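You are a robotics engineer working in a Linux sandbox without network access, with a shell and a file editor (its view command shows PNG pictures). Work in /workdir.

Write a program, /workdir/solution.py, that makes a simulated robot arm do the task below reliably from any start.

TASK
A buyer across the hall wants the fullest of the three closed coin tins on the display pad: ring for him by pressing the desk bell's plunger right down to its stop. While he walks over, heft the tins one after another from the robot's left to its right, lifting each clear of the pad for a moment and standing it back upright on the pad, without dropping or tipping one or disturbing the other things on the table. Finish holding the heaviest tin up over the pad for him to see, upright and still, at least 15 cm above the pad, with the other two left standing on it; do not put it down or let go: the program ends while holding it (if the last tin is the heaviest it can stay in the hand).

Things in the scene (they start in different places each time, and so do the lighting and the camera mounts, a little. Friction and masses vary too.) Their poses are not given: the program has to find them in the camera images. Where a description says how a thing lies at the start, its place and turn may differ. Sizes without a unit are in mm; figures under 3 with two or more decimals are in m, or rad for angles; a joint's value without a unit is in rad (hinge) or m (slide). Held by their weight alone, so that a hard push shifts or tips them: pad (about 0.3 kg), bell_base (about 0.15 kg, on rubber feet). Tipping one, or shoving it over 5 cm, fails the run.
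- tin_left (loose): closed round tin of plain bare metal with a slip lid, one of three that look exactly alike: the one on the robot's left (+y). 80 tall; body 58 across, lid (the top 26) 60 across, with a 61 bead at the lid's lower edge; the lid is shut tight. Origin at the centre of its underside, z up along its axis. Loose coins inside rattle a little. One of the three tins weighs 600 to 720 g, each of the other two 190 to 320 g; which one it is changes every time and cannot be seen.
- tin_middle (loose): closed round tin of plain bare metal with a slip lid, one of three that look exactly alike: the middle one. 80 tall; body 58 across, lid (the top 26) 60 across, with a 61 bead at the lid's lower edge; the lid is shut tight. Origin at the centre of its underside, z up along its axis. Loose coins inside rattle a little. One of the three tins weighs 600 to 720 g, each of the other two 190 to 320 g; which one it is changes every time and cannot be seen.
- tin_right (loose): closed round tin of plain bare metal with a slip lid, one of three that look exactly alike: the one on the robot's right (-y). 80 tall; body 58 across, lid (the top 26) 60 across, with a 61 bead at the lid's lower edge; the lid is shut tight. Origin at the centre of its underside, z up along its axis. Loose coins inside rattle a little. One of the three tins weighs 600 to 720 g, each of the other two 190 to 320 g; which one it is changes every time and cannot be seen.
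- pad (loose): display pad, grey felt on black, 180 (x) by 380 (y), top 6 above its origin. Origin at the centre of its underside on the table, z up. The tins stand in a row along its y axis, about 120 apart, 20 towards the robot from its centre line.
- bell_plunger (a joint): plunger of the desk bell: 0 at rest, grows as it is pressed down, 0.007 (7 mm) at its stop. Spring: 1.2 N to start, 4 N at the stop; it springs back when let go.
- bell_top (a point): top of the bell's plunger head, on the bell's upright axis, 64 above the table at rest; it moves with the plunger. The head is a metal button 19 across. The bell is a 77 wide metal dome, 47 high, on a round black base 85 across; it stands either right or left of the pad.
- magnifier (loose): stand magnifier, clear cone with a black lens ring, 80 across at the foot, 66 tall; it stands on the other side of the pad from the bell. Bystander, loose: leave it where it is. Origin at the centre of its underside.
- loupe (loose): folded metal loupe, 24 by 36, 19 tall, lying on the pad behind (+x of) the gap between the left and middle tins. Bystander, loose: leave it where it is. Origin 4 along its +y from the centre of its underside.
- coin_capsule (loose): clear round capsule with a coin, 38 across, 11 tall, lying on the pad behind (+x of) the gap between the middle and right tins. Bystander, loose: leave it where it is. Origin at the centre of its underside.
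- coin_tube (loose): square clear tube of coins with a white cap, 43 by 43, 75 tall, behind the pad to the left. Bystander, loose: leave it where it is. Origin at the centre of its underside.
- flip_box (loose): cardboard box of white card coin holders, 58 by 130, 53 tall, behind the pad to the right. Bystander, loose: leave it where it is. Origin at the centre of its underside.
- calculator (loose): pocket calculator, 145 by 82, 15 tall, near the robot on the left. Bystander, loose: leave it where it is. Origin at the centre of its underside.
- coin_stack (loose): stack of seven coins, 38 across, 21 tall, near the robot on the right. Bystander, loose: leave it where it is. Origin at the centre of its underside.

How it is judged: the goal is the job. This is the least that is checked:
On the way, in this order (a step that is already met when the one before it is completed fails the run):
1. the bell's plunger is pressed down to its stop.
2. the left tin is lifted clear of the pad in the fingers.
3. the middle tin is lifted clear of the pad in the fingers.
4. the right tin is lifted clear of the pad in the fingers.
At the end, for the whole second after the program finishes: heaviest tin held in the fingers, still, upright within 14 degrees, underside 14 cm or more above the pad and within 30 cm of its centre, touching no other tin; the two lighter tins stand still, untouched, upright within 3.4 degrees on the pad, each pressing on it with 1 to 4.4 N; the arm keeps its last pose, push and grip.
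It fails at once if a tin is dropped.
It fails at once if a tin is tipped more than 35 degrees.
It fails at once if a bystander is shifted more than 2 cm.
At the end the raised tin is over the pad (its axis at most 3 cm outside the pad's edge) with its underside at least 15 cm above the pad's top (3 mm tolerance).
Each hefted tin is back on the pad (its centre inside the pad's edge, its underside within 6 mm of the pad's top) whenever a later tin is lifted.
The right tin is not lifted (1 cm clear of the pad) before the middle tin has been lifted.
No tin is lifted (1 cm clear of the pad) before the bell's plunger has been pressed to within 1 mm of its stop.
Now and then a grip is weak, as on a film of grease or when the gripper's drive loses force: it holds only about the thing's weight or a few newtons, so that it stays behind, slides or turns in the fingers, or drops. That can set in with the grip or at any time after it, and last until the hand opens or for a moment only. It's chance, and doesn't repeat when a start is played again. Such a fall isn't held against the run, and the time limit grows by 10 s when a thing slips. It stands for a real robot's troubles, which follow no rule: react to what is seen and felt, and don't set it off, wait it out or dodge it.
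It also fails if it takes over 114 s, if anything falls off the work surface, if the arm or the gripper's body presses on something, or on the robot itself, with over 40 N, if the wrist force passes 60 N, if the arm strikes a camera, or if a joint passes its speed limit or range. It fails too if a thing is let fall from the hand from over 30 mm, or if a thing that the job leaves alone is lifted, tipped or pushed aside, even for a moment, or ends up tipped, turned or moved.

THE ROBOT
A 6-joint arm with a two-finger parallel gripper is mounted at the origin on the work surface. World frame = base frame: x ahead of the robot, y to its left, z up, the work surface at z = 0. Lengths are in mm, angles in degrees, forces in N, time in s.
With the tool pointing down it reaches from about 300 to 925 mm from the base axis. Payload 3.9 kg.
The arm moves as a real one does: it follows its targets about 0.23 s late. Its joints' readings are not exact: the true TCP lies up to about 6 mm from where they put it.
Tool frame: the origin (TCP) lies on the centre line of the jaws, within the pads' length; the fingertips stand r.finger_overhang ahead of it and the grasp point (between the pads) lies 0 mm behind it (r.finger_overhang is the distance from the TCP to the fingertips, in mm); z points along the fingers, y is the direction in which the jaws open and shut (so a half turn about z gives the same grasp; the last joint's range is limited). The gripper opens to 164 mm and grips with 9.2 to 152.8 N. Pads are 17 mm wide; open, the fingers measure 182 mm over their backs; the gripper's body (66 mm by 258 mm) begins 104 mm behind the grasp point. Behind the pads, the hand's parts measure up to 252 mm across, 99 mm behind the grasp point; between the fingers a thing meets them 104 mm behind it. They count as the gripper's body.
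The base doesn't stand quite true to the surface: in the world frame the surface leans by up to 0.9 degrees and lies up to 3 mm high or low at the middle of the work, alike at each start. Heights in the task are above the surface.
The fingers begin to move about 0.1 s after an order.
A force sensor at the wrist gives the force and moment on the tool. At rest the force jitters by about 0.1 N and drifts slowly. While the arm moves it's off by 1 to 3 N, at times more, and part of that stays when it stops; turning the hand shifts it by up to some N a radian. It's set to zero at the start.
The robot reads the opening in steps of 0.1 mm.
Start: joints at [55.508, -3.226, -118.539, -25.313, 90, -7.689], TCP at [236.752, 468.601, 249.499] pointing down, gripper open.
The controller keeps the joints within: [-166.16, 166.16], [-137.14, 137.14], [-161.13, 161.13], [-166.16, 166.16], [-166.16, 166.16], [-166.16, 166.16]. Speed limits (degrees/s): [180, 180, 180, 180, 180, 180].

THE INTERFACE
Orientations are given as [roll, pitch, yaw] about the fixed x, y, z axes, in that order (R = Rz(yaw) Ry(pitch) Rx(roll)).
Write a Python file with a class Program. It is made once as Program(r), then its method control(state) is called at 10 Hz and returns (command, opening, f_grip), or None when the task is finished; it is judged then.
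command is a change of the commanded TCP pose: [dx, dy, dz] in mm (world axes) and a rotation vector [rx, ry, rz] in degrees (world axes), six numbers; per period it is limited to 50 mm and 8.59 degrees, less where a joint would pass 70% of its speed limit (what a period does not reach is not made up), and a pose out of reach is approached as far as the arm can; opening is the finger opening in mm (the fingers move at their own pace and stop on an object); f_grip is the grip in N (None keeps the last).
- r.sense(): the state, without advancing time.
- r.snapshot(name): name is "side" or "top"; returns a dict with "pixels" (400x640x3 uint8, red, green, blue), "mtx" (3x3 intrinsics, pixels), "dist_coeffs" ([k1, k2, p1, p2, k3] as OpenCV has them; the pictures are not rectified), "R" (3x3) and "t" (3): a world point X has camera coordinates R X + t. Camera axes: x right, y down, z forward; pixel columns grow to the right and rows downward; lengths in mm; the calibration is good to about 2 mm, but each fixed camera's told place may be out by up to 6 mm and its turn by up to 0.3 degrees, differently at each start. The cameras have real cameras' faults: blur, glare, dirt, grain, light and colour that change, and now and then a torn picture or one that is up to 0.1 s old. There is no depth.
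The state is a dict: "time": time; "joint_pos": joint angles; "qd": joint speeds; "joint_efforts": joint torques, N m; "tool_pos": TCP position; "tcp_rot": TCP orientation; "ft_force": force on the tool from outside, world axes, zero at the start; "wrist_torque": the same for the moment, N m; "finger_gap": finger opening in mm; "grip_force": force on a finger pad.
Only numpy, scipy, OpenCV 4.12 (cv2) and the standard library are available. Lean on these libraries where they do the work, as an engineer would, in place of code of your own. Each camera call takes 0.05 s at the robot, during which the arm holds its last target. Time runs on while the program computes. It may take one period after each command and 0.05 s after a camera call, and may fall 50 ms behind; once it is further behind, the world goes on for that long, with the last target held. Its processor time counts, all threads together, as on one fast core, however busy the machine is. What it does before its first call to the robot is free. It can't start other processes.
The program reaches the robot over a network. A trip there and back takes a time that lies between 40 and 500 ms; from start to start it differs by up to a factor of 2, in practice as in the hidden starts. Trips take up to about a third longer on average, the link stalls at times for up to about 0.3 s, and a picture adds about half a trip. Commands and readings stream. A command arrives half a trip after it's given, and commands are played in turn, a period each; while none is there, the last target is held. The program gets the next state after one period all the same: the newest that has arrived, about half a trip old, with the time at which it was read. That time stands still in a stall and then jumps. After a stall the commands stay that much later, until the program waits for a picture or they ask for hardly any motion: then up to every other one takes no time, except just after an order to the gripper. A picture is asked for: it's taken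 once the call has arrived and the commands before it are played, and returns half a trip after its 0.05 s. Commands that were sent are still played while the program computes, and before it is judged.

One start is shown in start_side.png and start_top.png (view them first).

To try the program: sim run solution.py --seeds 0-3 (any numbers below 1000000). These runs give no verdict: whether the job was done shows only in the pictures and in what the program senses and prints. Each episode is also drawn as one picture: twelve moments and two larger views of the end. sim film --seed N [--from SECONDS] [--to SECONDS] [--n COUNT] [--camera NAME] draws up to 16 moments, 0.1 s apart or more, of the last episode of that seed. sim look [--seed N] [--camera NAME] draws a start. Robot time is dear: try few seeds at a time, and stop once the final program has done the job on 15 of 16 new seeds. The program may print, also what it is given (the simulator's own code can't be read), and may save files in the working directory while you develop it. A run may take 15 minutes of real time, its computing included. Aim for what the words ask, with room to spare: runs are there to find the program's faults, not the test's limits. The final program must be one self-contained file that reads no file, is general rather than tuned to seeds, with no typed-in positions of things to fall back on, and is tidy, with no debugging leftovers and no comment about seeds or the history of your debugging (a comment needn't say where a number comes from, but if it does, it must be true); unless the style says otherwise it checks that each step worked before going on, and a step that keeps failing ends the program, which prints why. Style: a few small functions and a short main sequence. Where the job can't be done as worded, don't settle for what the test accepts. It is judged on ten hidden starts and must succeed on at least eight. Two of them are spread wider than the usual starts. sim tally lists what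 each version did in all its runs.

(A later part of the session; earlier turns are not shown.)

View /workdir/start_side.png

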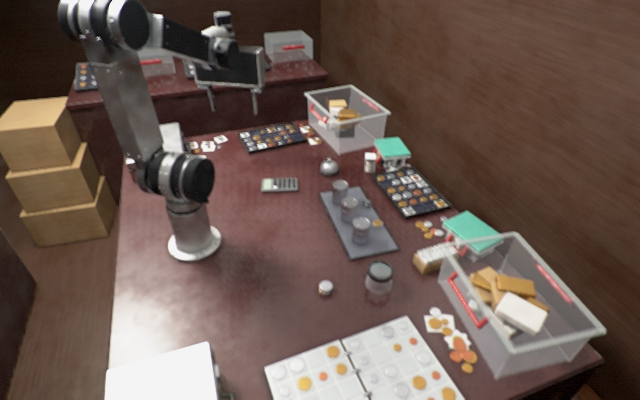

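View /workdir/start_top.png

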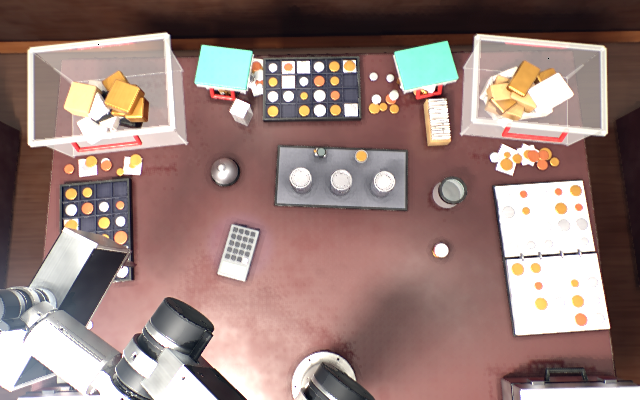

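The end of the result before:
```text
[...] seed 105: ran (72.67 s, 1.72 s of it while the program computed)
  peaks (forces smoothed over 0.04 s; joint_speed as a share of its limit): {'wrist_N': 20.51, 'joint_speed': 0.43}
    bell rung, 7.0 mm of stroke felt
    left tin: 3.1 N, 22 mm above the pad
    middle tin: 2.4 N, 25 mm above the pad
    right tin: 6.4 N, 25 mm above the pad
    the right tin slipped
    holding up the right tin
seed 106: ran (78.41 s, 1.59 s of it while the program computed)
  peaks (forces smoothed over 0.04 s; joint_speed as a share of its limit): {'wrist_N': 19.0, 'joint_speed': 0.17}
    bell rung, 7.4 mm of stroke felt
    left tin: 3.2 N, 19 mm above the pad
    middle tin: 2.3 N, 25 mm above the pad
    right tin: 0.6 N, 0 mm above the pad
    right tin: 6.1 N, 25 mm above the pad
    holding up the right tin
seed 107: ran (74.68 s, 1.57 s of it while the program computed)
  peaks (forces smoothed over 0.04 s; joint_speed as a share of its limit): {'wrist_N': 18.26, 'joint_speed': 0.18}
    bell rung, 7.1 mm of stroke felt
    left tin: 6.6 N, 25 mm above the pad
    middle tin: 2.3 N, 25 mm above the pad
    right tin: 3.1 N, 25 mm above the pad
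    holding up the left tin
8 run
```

```bash
cd /workdir; cat > dips.py <<'E'
import pickle,glob,sys,numpy as np
for f in sorted(glob.glob('L/*.log'))[int(sys.argv[1]):]:
    L=pickle.load(open(f,'rb'));o=[]
    for i in range(3,len(L)-1):
        s,t,c=L[i]
        if c and c[1]==0 and 50<s['finger_gap']<62 and L[i-1][0]['finger_gap']<60 and s['grip_force']<.85*c[2]: o.append('%.1f:%.0f'%(s['time'],s['grip_force']))
    print(f,L[5][2][2],' '.join(o[:14]))
E
cat solution.py wrap.txt > dev.py; sim run dev.py --seeds 101,104,105 | grep -v -e drawn -e printed; python3 dips.py 0
```

```text
seed 101: ran (68.79 s, 1.64 s of it while the program computed)
  peaks (forces smoothed over 0.04 s; joint_speed as a share of its limit): {'wrist_N': 21.63, 'joint_speed': 0.38}
    log 5257172119
    bell rung, 6.6 mm of stroke felt
    left tin: 2.1 N, 25 mm above the pad
    middle tin: 3.3 N, 23 mm above the pad
    right tin: 6.0 N, 25 mm above the pad
    holding up the right tin
seed 104: ran (65.8 s, 1.69 s of it while the program computed)
  peaks (forces smoothed over 0.04 s; joint_speed as a share of its limit): {'wrist_N': 27.85, 'joint_speed': 0.18}
    log 5257171541
    bell rung, 6.6 mm of stroke felt
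    left tin: 2.7 N, 23 mm above the pad
    middle tin: 2.3 N, 25 mm above the pad
    right tin: 6.5 N, 25 mm above the pad
    holding up the right tin
seed 105: ran (63.35 s, 1.66 s of it while the program computed)
  peaks (forces smoothed over 0.04 s; joint_speed as a share of its limit): {'wrist_N': 14.76, 'joint_speed': 0.43}
    log 5257231226
    bell rung, 7.0 mm of stroke felt
    left tin: 2.9 N, 25 mm above the pad
    middle tin: 2.3 N, 25 mm above the pad
    right tin: 6.3 N, 25 mm above the pad
    holding up the right tin
3 run
L/4270075463.log 50.0 
L/4270075464.log 50.0 
L/4431723605.log 40.0 
L/4431787829.log 40.0 
L/4431793733.log 40.0 
L/4431798825.log 40.0 59.6:17 59.7:7 59.8:6 59.9:6
L/4518314427.log 40.0 
L/4518336464.log 40.0 
L/4518379766.log 40.0 
L/4518500028.log 40.0 
L/4556338641.log 40.0 
L/4560685118.log 40.0 
L/4561788222.log 40.0 22.9:22 22.9:7 23.1:7 23.2:7 23.3:7 23.4:7 23.4:7 23.5:7 23.6:7 23.8:7 23.8:7 23.9:6
L/4563562978.log 40.0 
L/4817485581.log 25.0 46.5:16 46.6:16 46.7:16 46.8:16 46.9:16 47.0:16 47.1:16 47.2:16 47.3:16
L/4817560093.log 25.0 4.5:0
L/4817567991.log 25.0 
L/4817570693.log 25.0 48.0:19
L/4856458347.log 25.0 35.9:6 36.1:3 36.2:3 36.3:3 36.4:3 36.5:3 36.6:3 36.7:3 36.8:3
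L/4857604130.log 25.0 
L/4858579707.log 25.0 
L/4862107024.log 25.0 
L/4968195926.log 25.0 90.7:8 106.9:17
L/5037029051.log 25.0 39.1:5 39.2:4 39.3:4 39.4:4 39.5:4 39.6:4 39.7:4 39.8:4 39.9:4 40.0:4 68.3:10 68.4:10 68.5:10 68.6:10
L/5257171541.log 25.0 23.2:5 23.3:4 23.4:4 23.5:4 23.6:4 23.7:4 23.8:4 23.9:4
L/5257172119.log 25.0 36.7:4 36.8:4 36.9:4 37.0:4 37.1:4 37.2:4 37.3:4 37.4:4 37.5:4 37.5:4
L/5257231226.log 25.0
```

```bash
cd /workdir; sim run solution.py --seeds 108-115 | grep -v -e drawn -e printed; ls pics | tr '\n' ' '; python3 - <<'E'
import cv2,glob,numpy as np
for k,rng in enumerate((range(100,108),range(108,116))):
    ims=[]
    for s in rng:
        f=sorted(glob.glob('pics/film_*_%d.png'%s),key=lambda f:int(f.split('_')[1]))[0]
        im=cv2.imread(f); t=im[675+90:675+340,60:540]; d=im[675+70:675+320,780:1080]
        x=np.hstack([t,d]); cv2.putText(x,str(s),(5,20),0,.7,(0,255,255),2); ims.append(x)
    cv2.imwrite('end%d.png'%k,cv2.resize(np.vstack([np.hstack(ims[i:i+2]) for i in range(0,8,2)]),None,fx=1.25,fy=1.25))
E
```

View /workdir/end0.png

View /workdir/end1.png

```text
seed 108: ran (68.98 s, 1.81 s of it while the program computed)
  peaks (forces smoothed over 0.04 s; joint_speed as a share of its limit): {'wrist_N': 21.28, 'joint_speed': 0.17}
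    bell rung, 7.0 mm of stroke felt
    left tin: 2.5 N, 22 mm above the pad
    middle tin: 2.8 N, 25 mm above the pad
    right tin: 6.8 N, 25 mm above the pad
    holding up the right tin
seed 109: ran (79.78 s, 1.81 s of it while the program computed)
  peaks (forces smoothed over 0.04 s; joint_speed as a share of its limit): {'wrist_N': 28.83, 'joint_speed': 0.21}
    bell rung, 6.5 mm of stroke felt
    left tin: 7.0 N, 25 mm above the pad
    middle tin: 2.5 N, 23 mm above the pad
    right tin: 2.5 N, 25 mm above the pad
    holding up the left tin
seed 110: ran (65.46 s, 1.72 s of it while the program computed)
  peaks (forces smoothed over 0.04 s; joint_speed as a share of its limit): {'wrist_N': 22.73, 'joint_speed': 0.36}
    bell rung, 6.8 mm of stroke felt
    left tin: 1.7 N, 25 mm above the pad
    middle tin: 3.3 N, 25 mm above the pad
    right tin: 6.7 N, 25 mm above the pad
    holding up the right tin
seed 111: ran (79.55 s, 1.81 s of it while the program computed)
  peaks (forces smoothed over 0.04 s; joint_speed as a share of its limit): {'wrist_N': 15.52, 'joint_speed': 0.21}
    bell rung, 6.5 mm of stroke felt
    left tin: 0.5 N, 1 mm above the pad
    left tin: 6.3 N, 25 mm above the pad
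    middle tin: 3.9 N, 25 mm above the pad
    right tin: 1.8 N, 25 mm above the pad
    holding up the left tin
seed 112: ran (76.05 s, 1.6 s of it while the program computed)
  peaks (forces smoothed over 0.04 s; joint_speed as a share of its limit): {'wrist_N': 16.41, 'joint_speed': 0.39}
    bell rung, 5.6 mm of stroke felt
    left tin: 7.1 N, 25 mm above the pad
    middle tin: 2.6 N, 25 mm above the pad
    right tin: 2.2 N, 25 mm above the pad
    holding up the left tin
seed 113: ran (68.52 s, 1.72 s of it while the program computed)
  peaks (forces smoothed over 0.04 s; joint_speed as a share of its limit): {'wrist_N': 13.52, 'joint_speed': 0.39}
    bell rung, 6.5 mm of stroke felt
    left tin: 3.1 N, 25 mm above the pad
    middle tin: 6.5 N, 25 mm above the pad
    right tin: 2.1 N, 25 mm above the pad
    holding up the middle tin
seed 114: ran (92.12 s, 1.66 s of it while the program computed)
  peaks (forces smoothed over 0.04 s; joint_speed as a share of its limit): {'wrist_N': 27.35, 'joint_speed': 0.36}
    bell rung, 7.0 mm of stroke felt
    left tin: 6.1 N, 25 mm above the pad
    middle tin: 3.4 N, 25 mm above the pad
    right tin: 2.6 N, 25 mm above the pad
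    the left tin slipped
    holding up the left tin
seed 115: ran (69.07 s, 1.62 s of it while the program computed)
  peaks (forces smoothed over 0.04 s; joint_speed as a share of its limit): {'wrist_N': 20.95, 'joint_speed': 0.21}
    bell rung, 7.1 mm of stroke felt
    left tin: 7.0 N, 25 mm above the pad
    middle tin: 3.2 N, 25 mm above the pad
    right tin: 2.1 N, 25 mm above the pad
    holding up the left tin
8 run
film_18_0.png film_18_1.png film_22_16.png film_22_17.png film_22_18.png film_22_19.png film_30_17.png film_30_20.png film_30_21.png film_30_22.png film_30_23.png film_30_24.png film_30_25.png film_30_26.png film_38_16.png film_38_23.png film_38_27.png film_38_28.png film_38_29.png film_38_30.png film_38_31.png film_38_32.png film_39_24.png film_40_26.png film_48_100.png film_48_101.png film_48_102.png film_48_103.png film_48_104.png film_48_105.png film_48_106.png film_48_107.png film_51_101.png film_51_104.png film_51_105.png film_59_108.png film_59_109.png film_59_110.png film_59_111.png film_59_112.png film_59_113.png film_59_114.png film_59_115.png part_0_25.png
```

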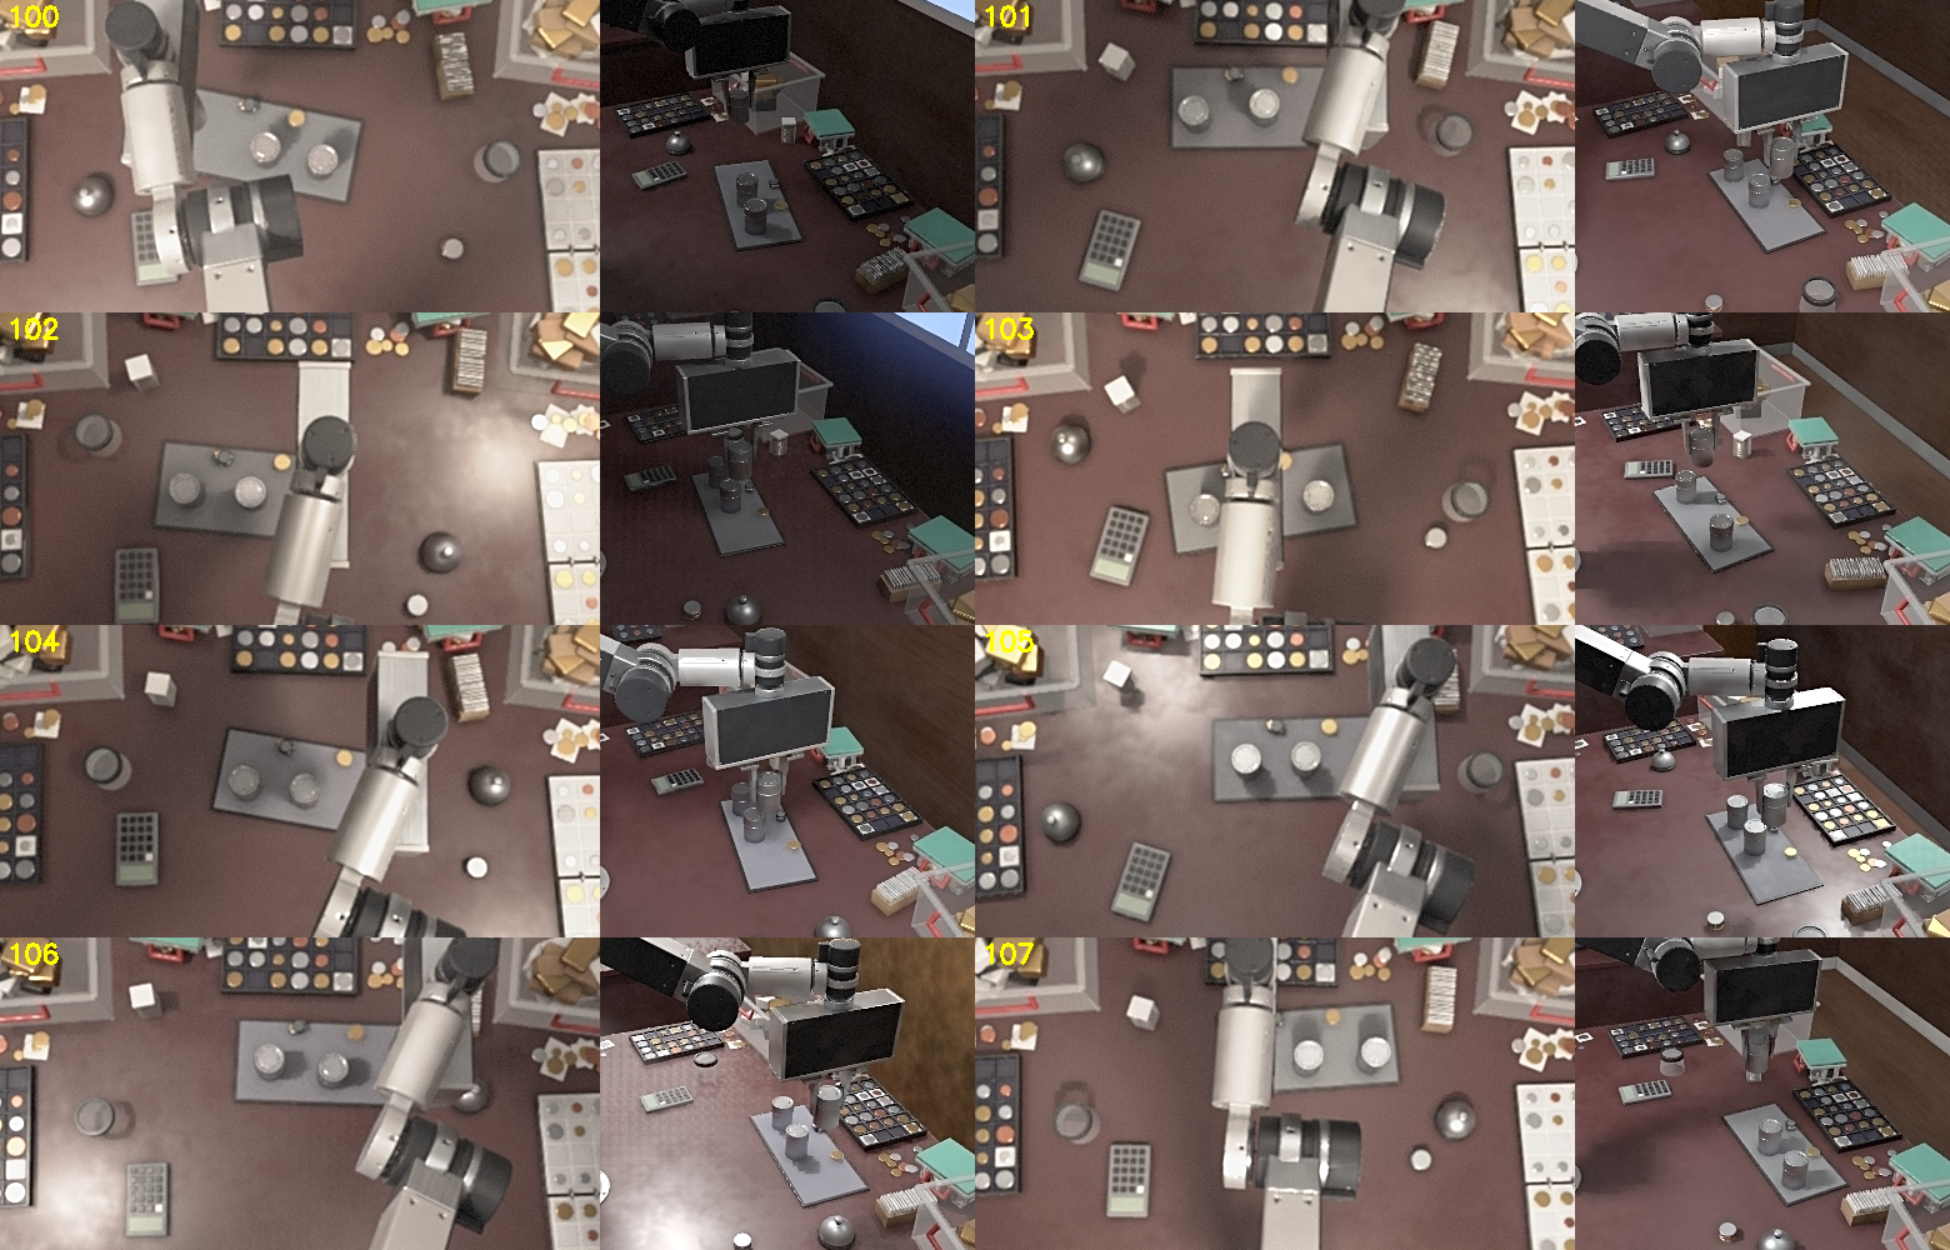

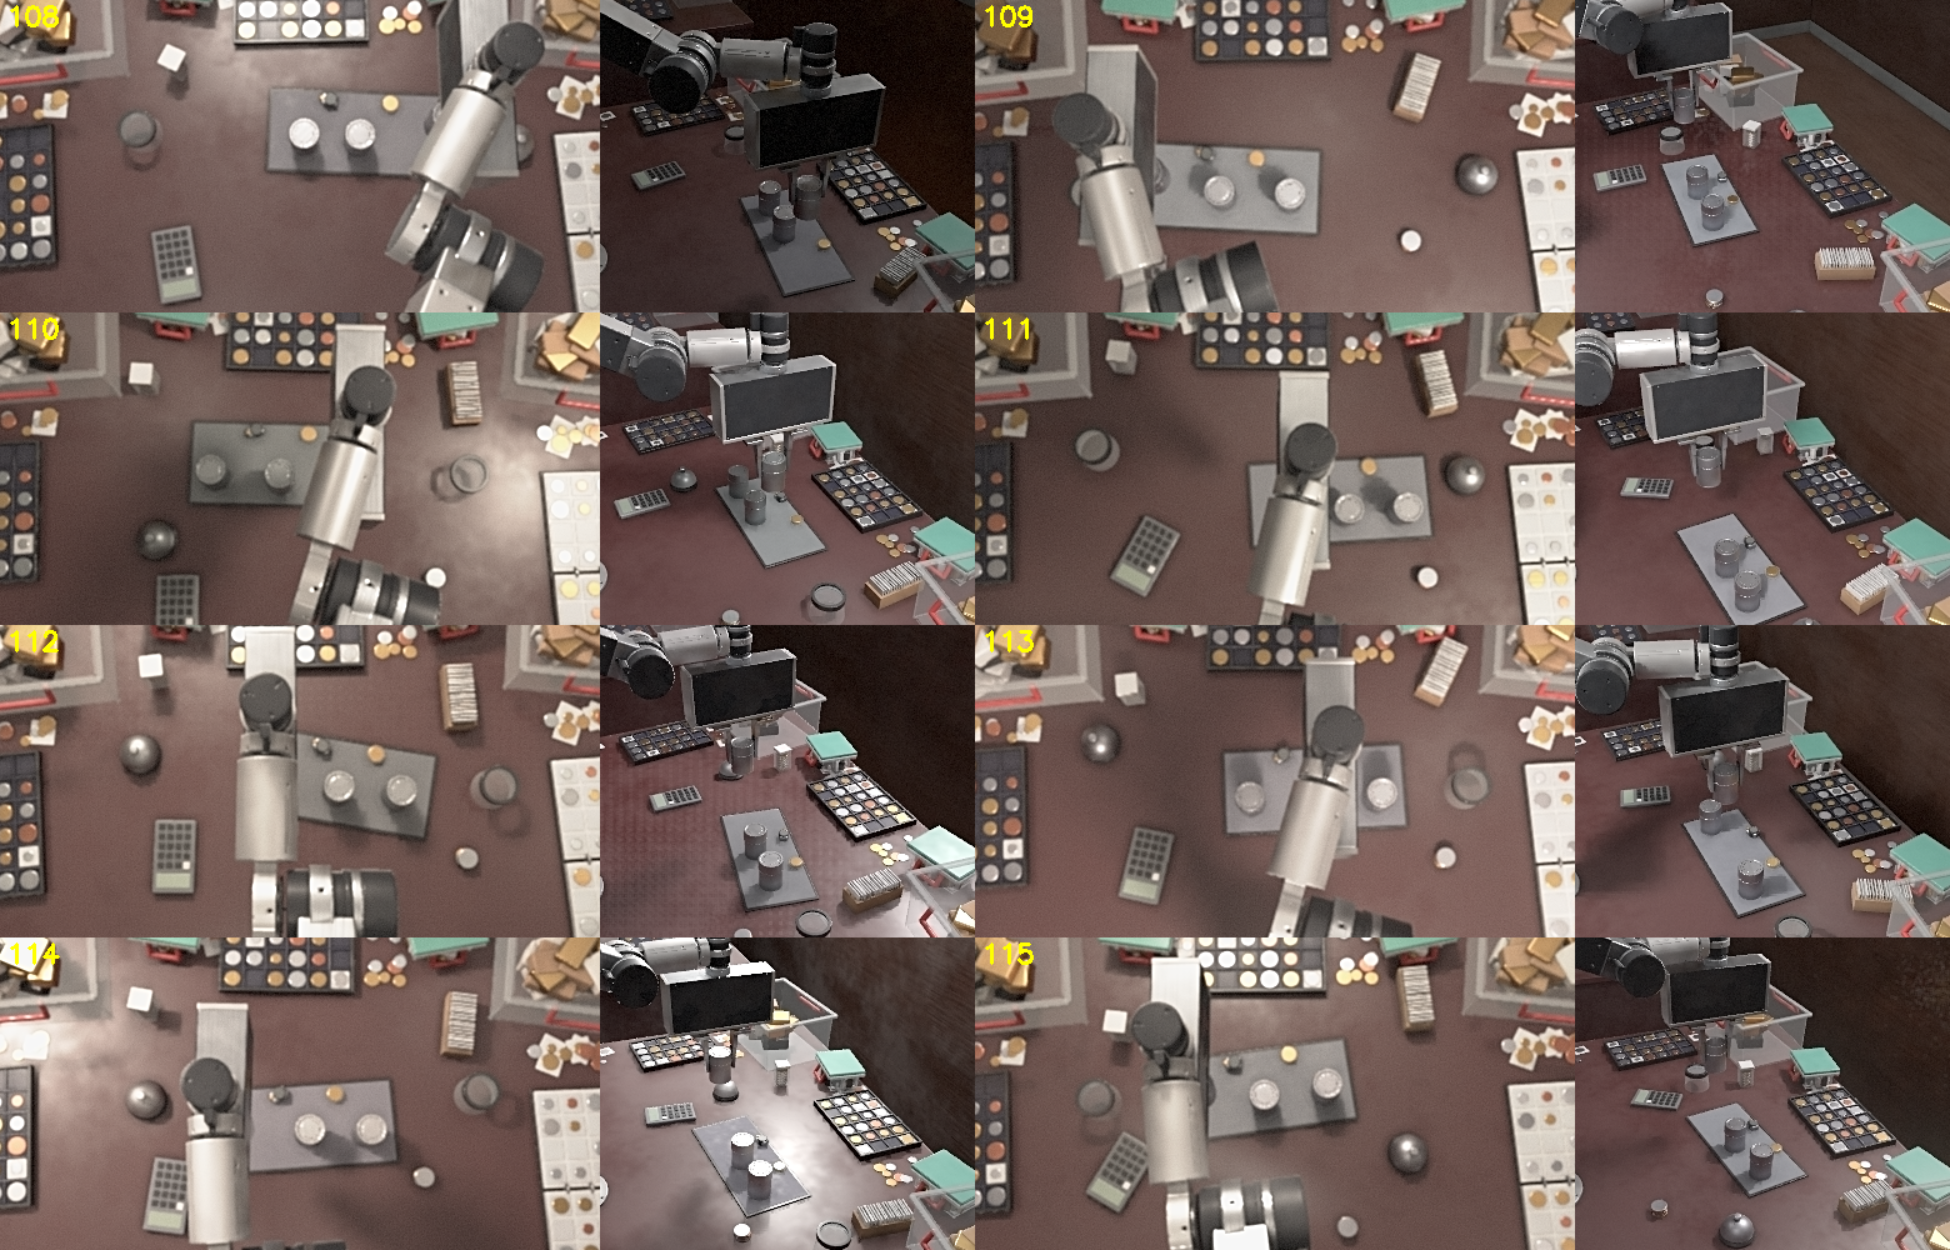

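```bash
cd /workdir; sim film --seed 114 --from 66 --to 90 --n 12 --camera side; sim tally; rm -f inj1.py inj2.py inj.txt; grep -n -i -E "seed|pickle|open\(['\"]" solution.py
```

```text
picture: /workdir/pics/part_1_114.png
version 1, probe.py: 2 runs, on seeds 0-1; peak wrist force 0 N, highest fall 0 mm, largest shift of a thing to be left alone 0 mm
version 2, probe.py: 14 runs, on seeds 2-15; peak wrist force 0 N, highest fall 0 mm, largest shift of a thing to be left alone 0 mm
version 3, dev.py: 2 runs, on seeds 0-1; peak wrist force 15 N, highest fall 0 mm, largest shift of a thing to be left alone 8 mm
version 4, dev.py: 4 runs, on seeds 16-19; peak wrist force 22 N, highest fall 1 mm, largest shift of a thing to be left alone 190 mm
version 5, dev.py: 8 runs, on seeds 17,20-26; peak wrist force 22 N, highest fall 0 mm, largest shift of a thing to be left alone 190 mm
version 6, dev.py: 8 runs, on seeds 16,23,27-32; peak wrist force 30 N, highest fall 1 mm, largest shift of a thing to be left alone 190 mm
version 7, inj1.py: 1 runs, on seeds 24; peak wrist force 15 N, highest fall 91 mm, largest shift of a thing to be left alone 190 mm
version 8, inj2.py: 1 runs, on seeds 26; peak wrist force 26 N, highest fall 1 mm, largest shift of a thing to be left alone 190 mm
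version 9, solution.py as it stands: 16 runs, on seeds 100-115; peak wrist force 29 N, highest fall 1 mm, largest shift of a thing to be left alone 190 mm
version 10, dev.py: 3 runs, on seeds 101,104-105; peak wrist force 28 N, highest fall 0 mm, largest shift of a thing to be left alone 190 mm
```

```bash
cd /workdir; for s in 0 1 109 111 114; do sim film --seed $s --n 2 --camera top; done; python3 -c "
import cv2,glob
for f in sorted(glob.glob('pics/part*')): print(f,cv2.imread(f).shape)"
```

View /workdir/pics/part_1_114.png

```text
picture: /workdir/pics/part_2_0.png
picture: /workdir/pics/part_3_1.png
picture: /workdir/pics/part_4_109.png
picture: /workdir/pics/part_5_111.png
picture: /workdir/pics/part_6_114.png
pics/part_0_25.png (900, 1200, 3)
pics/part_1_114.png (675, 1200, 3)
pics/part_2_0.png (450, 1200, 3)
pics/part_3_1.png (450, 1200, 3)
pics/part_4_109.png (450, 1200, 3)
pics/part_5_111.png (450, 1200, 3)
pics/part_6_114.png (450, 1200, 3)
```

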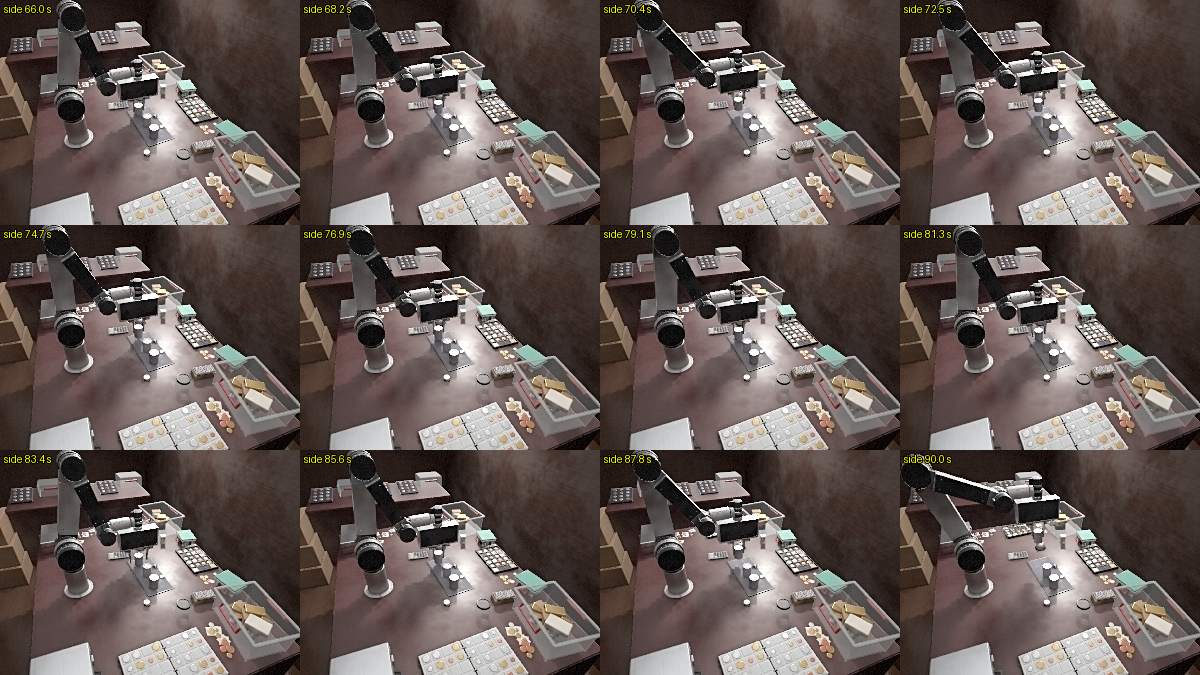

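```bash
cd /workdir; python3 -c "
import cv2,numpy as np
R=[]
for f in ['2_0','3_1','4_109','5_111','6_114']:
    im=cv2.imread('pics/part_%s.png'%f);a,b=im[70:330,40:580],im[70:330,640:1180]
    R.append(np.hstack([a,b,cv2.convertScaleAbs(cv2.absdiff(a,b),alpha=3)]))
cv2.imwrite('v.png',np.vstack(R))"
```

View /workdir/v.png

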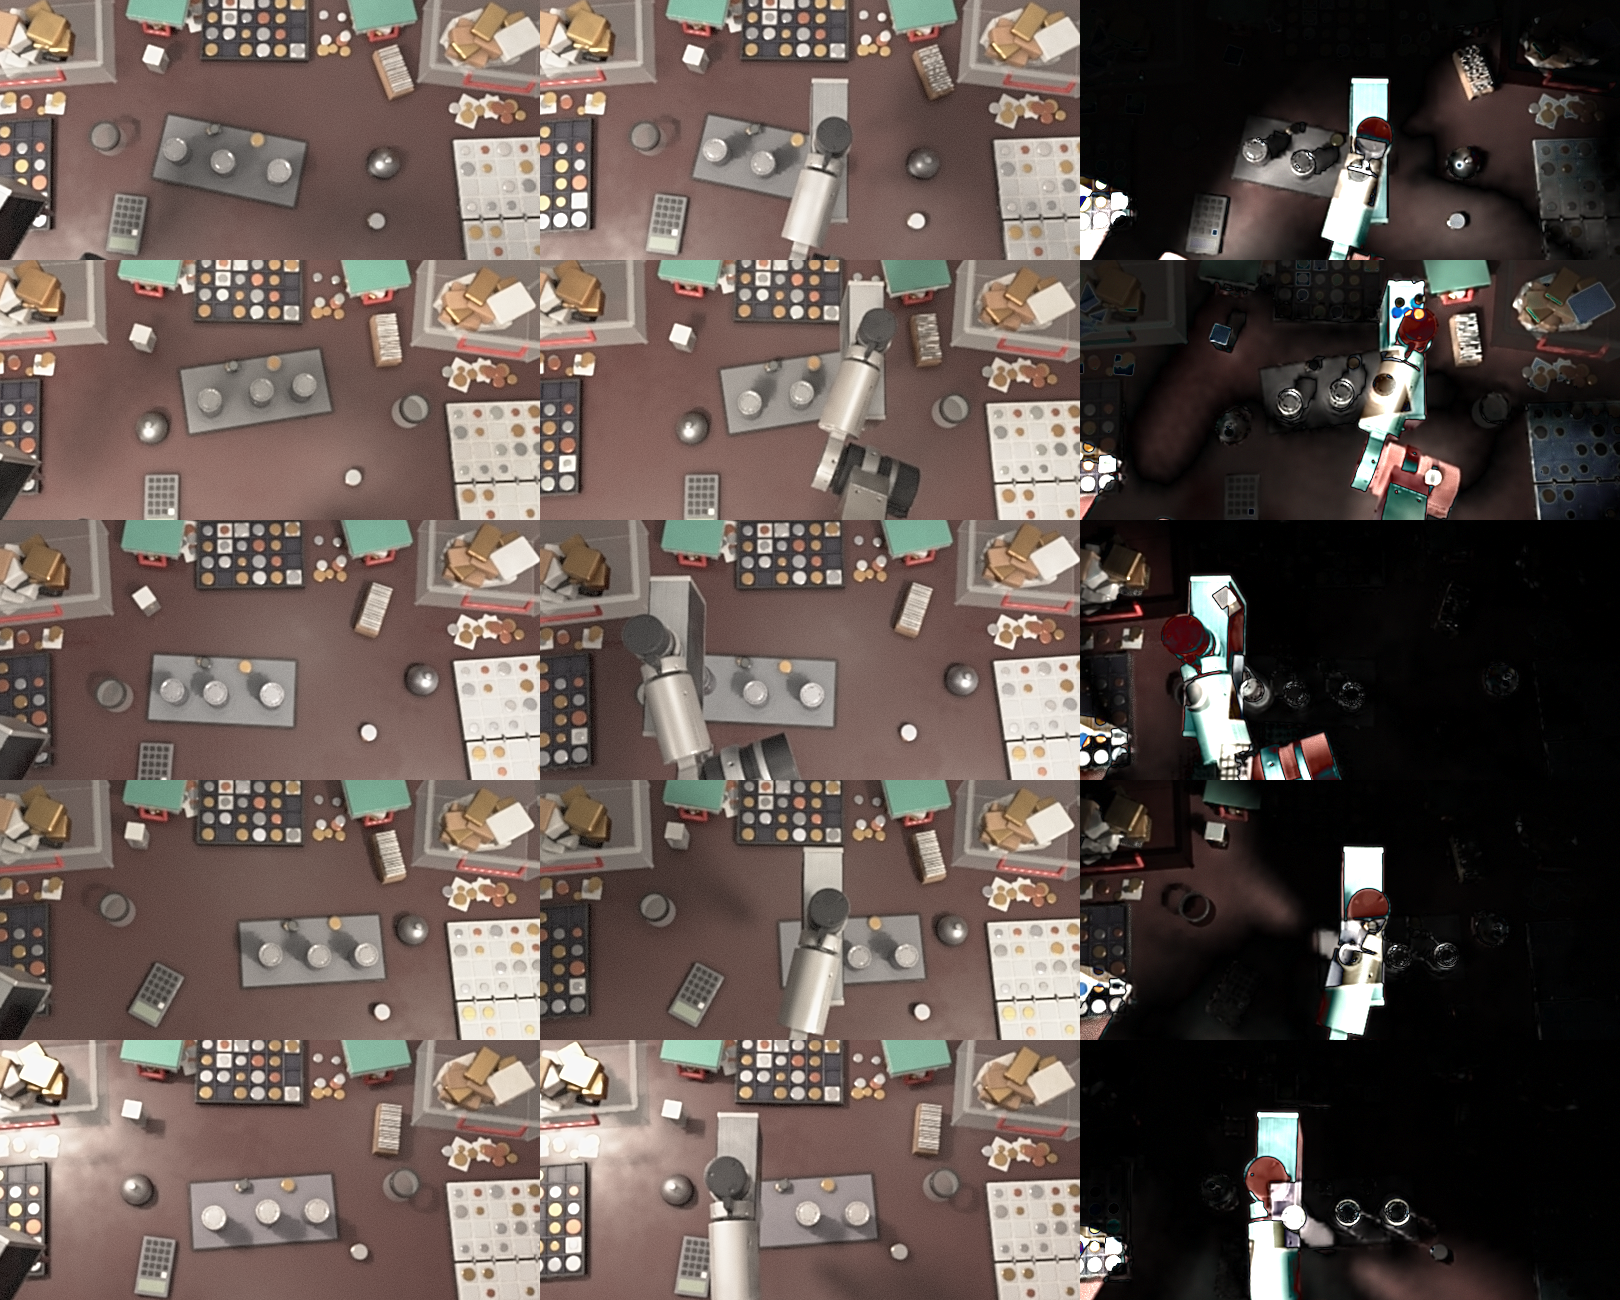

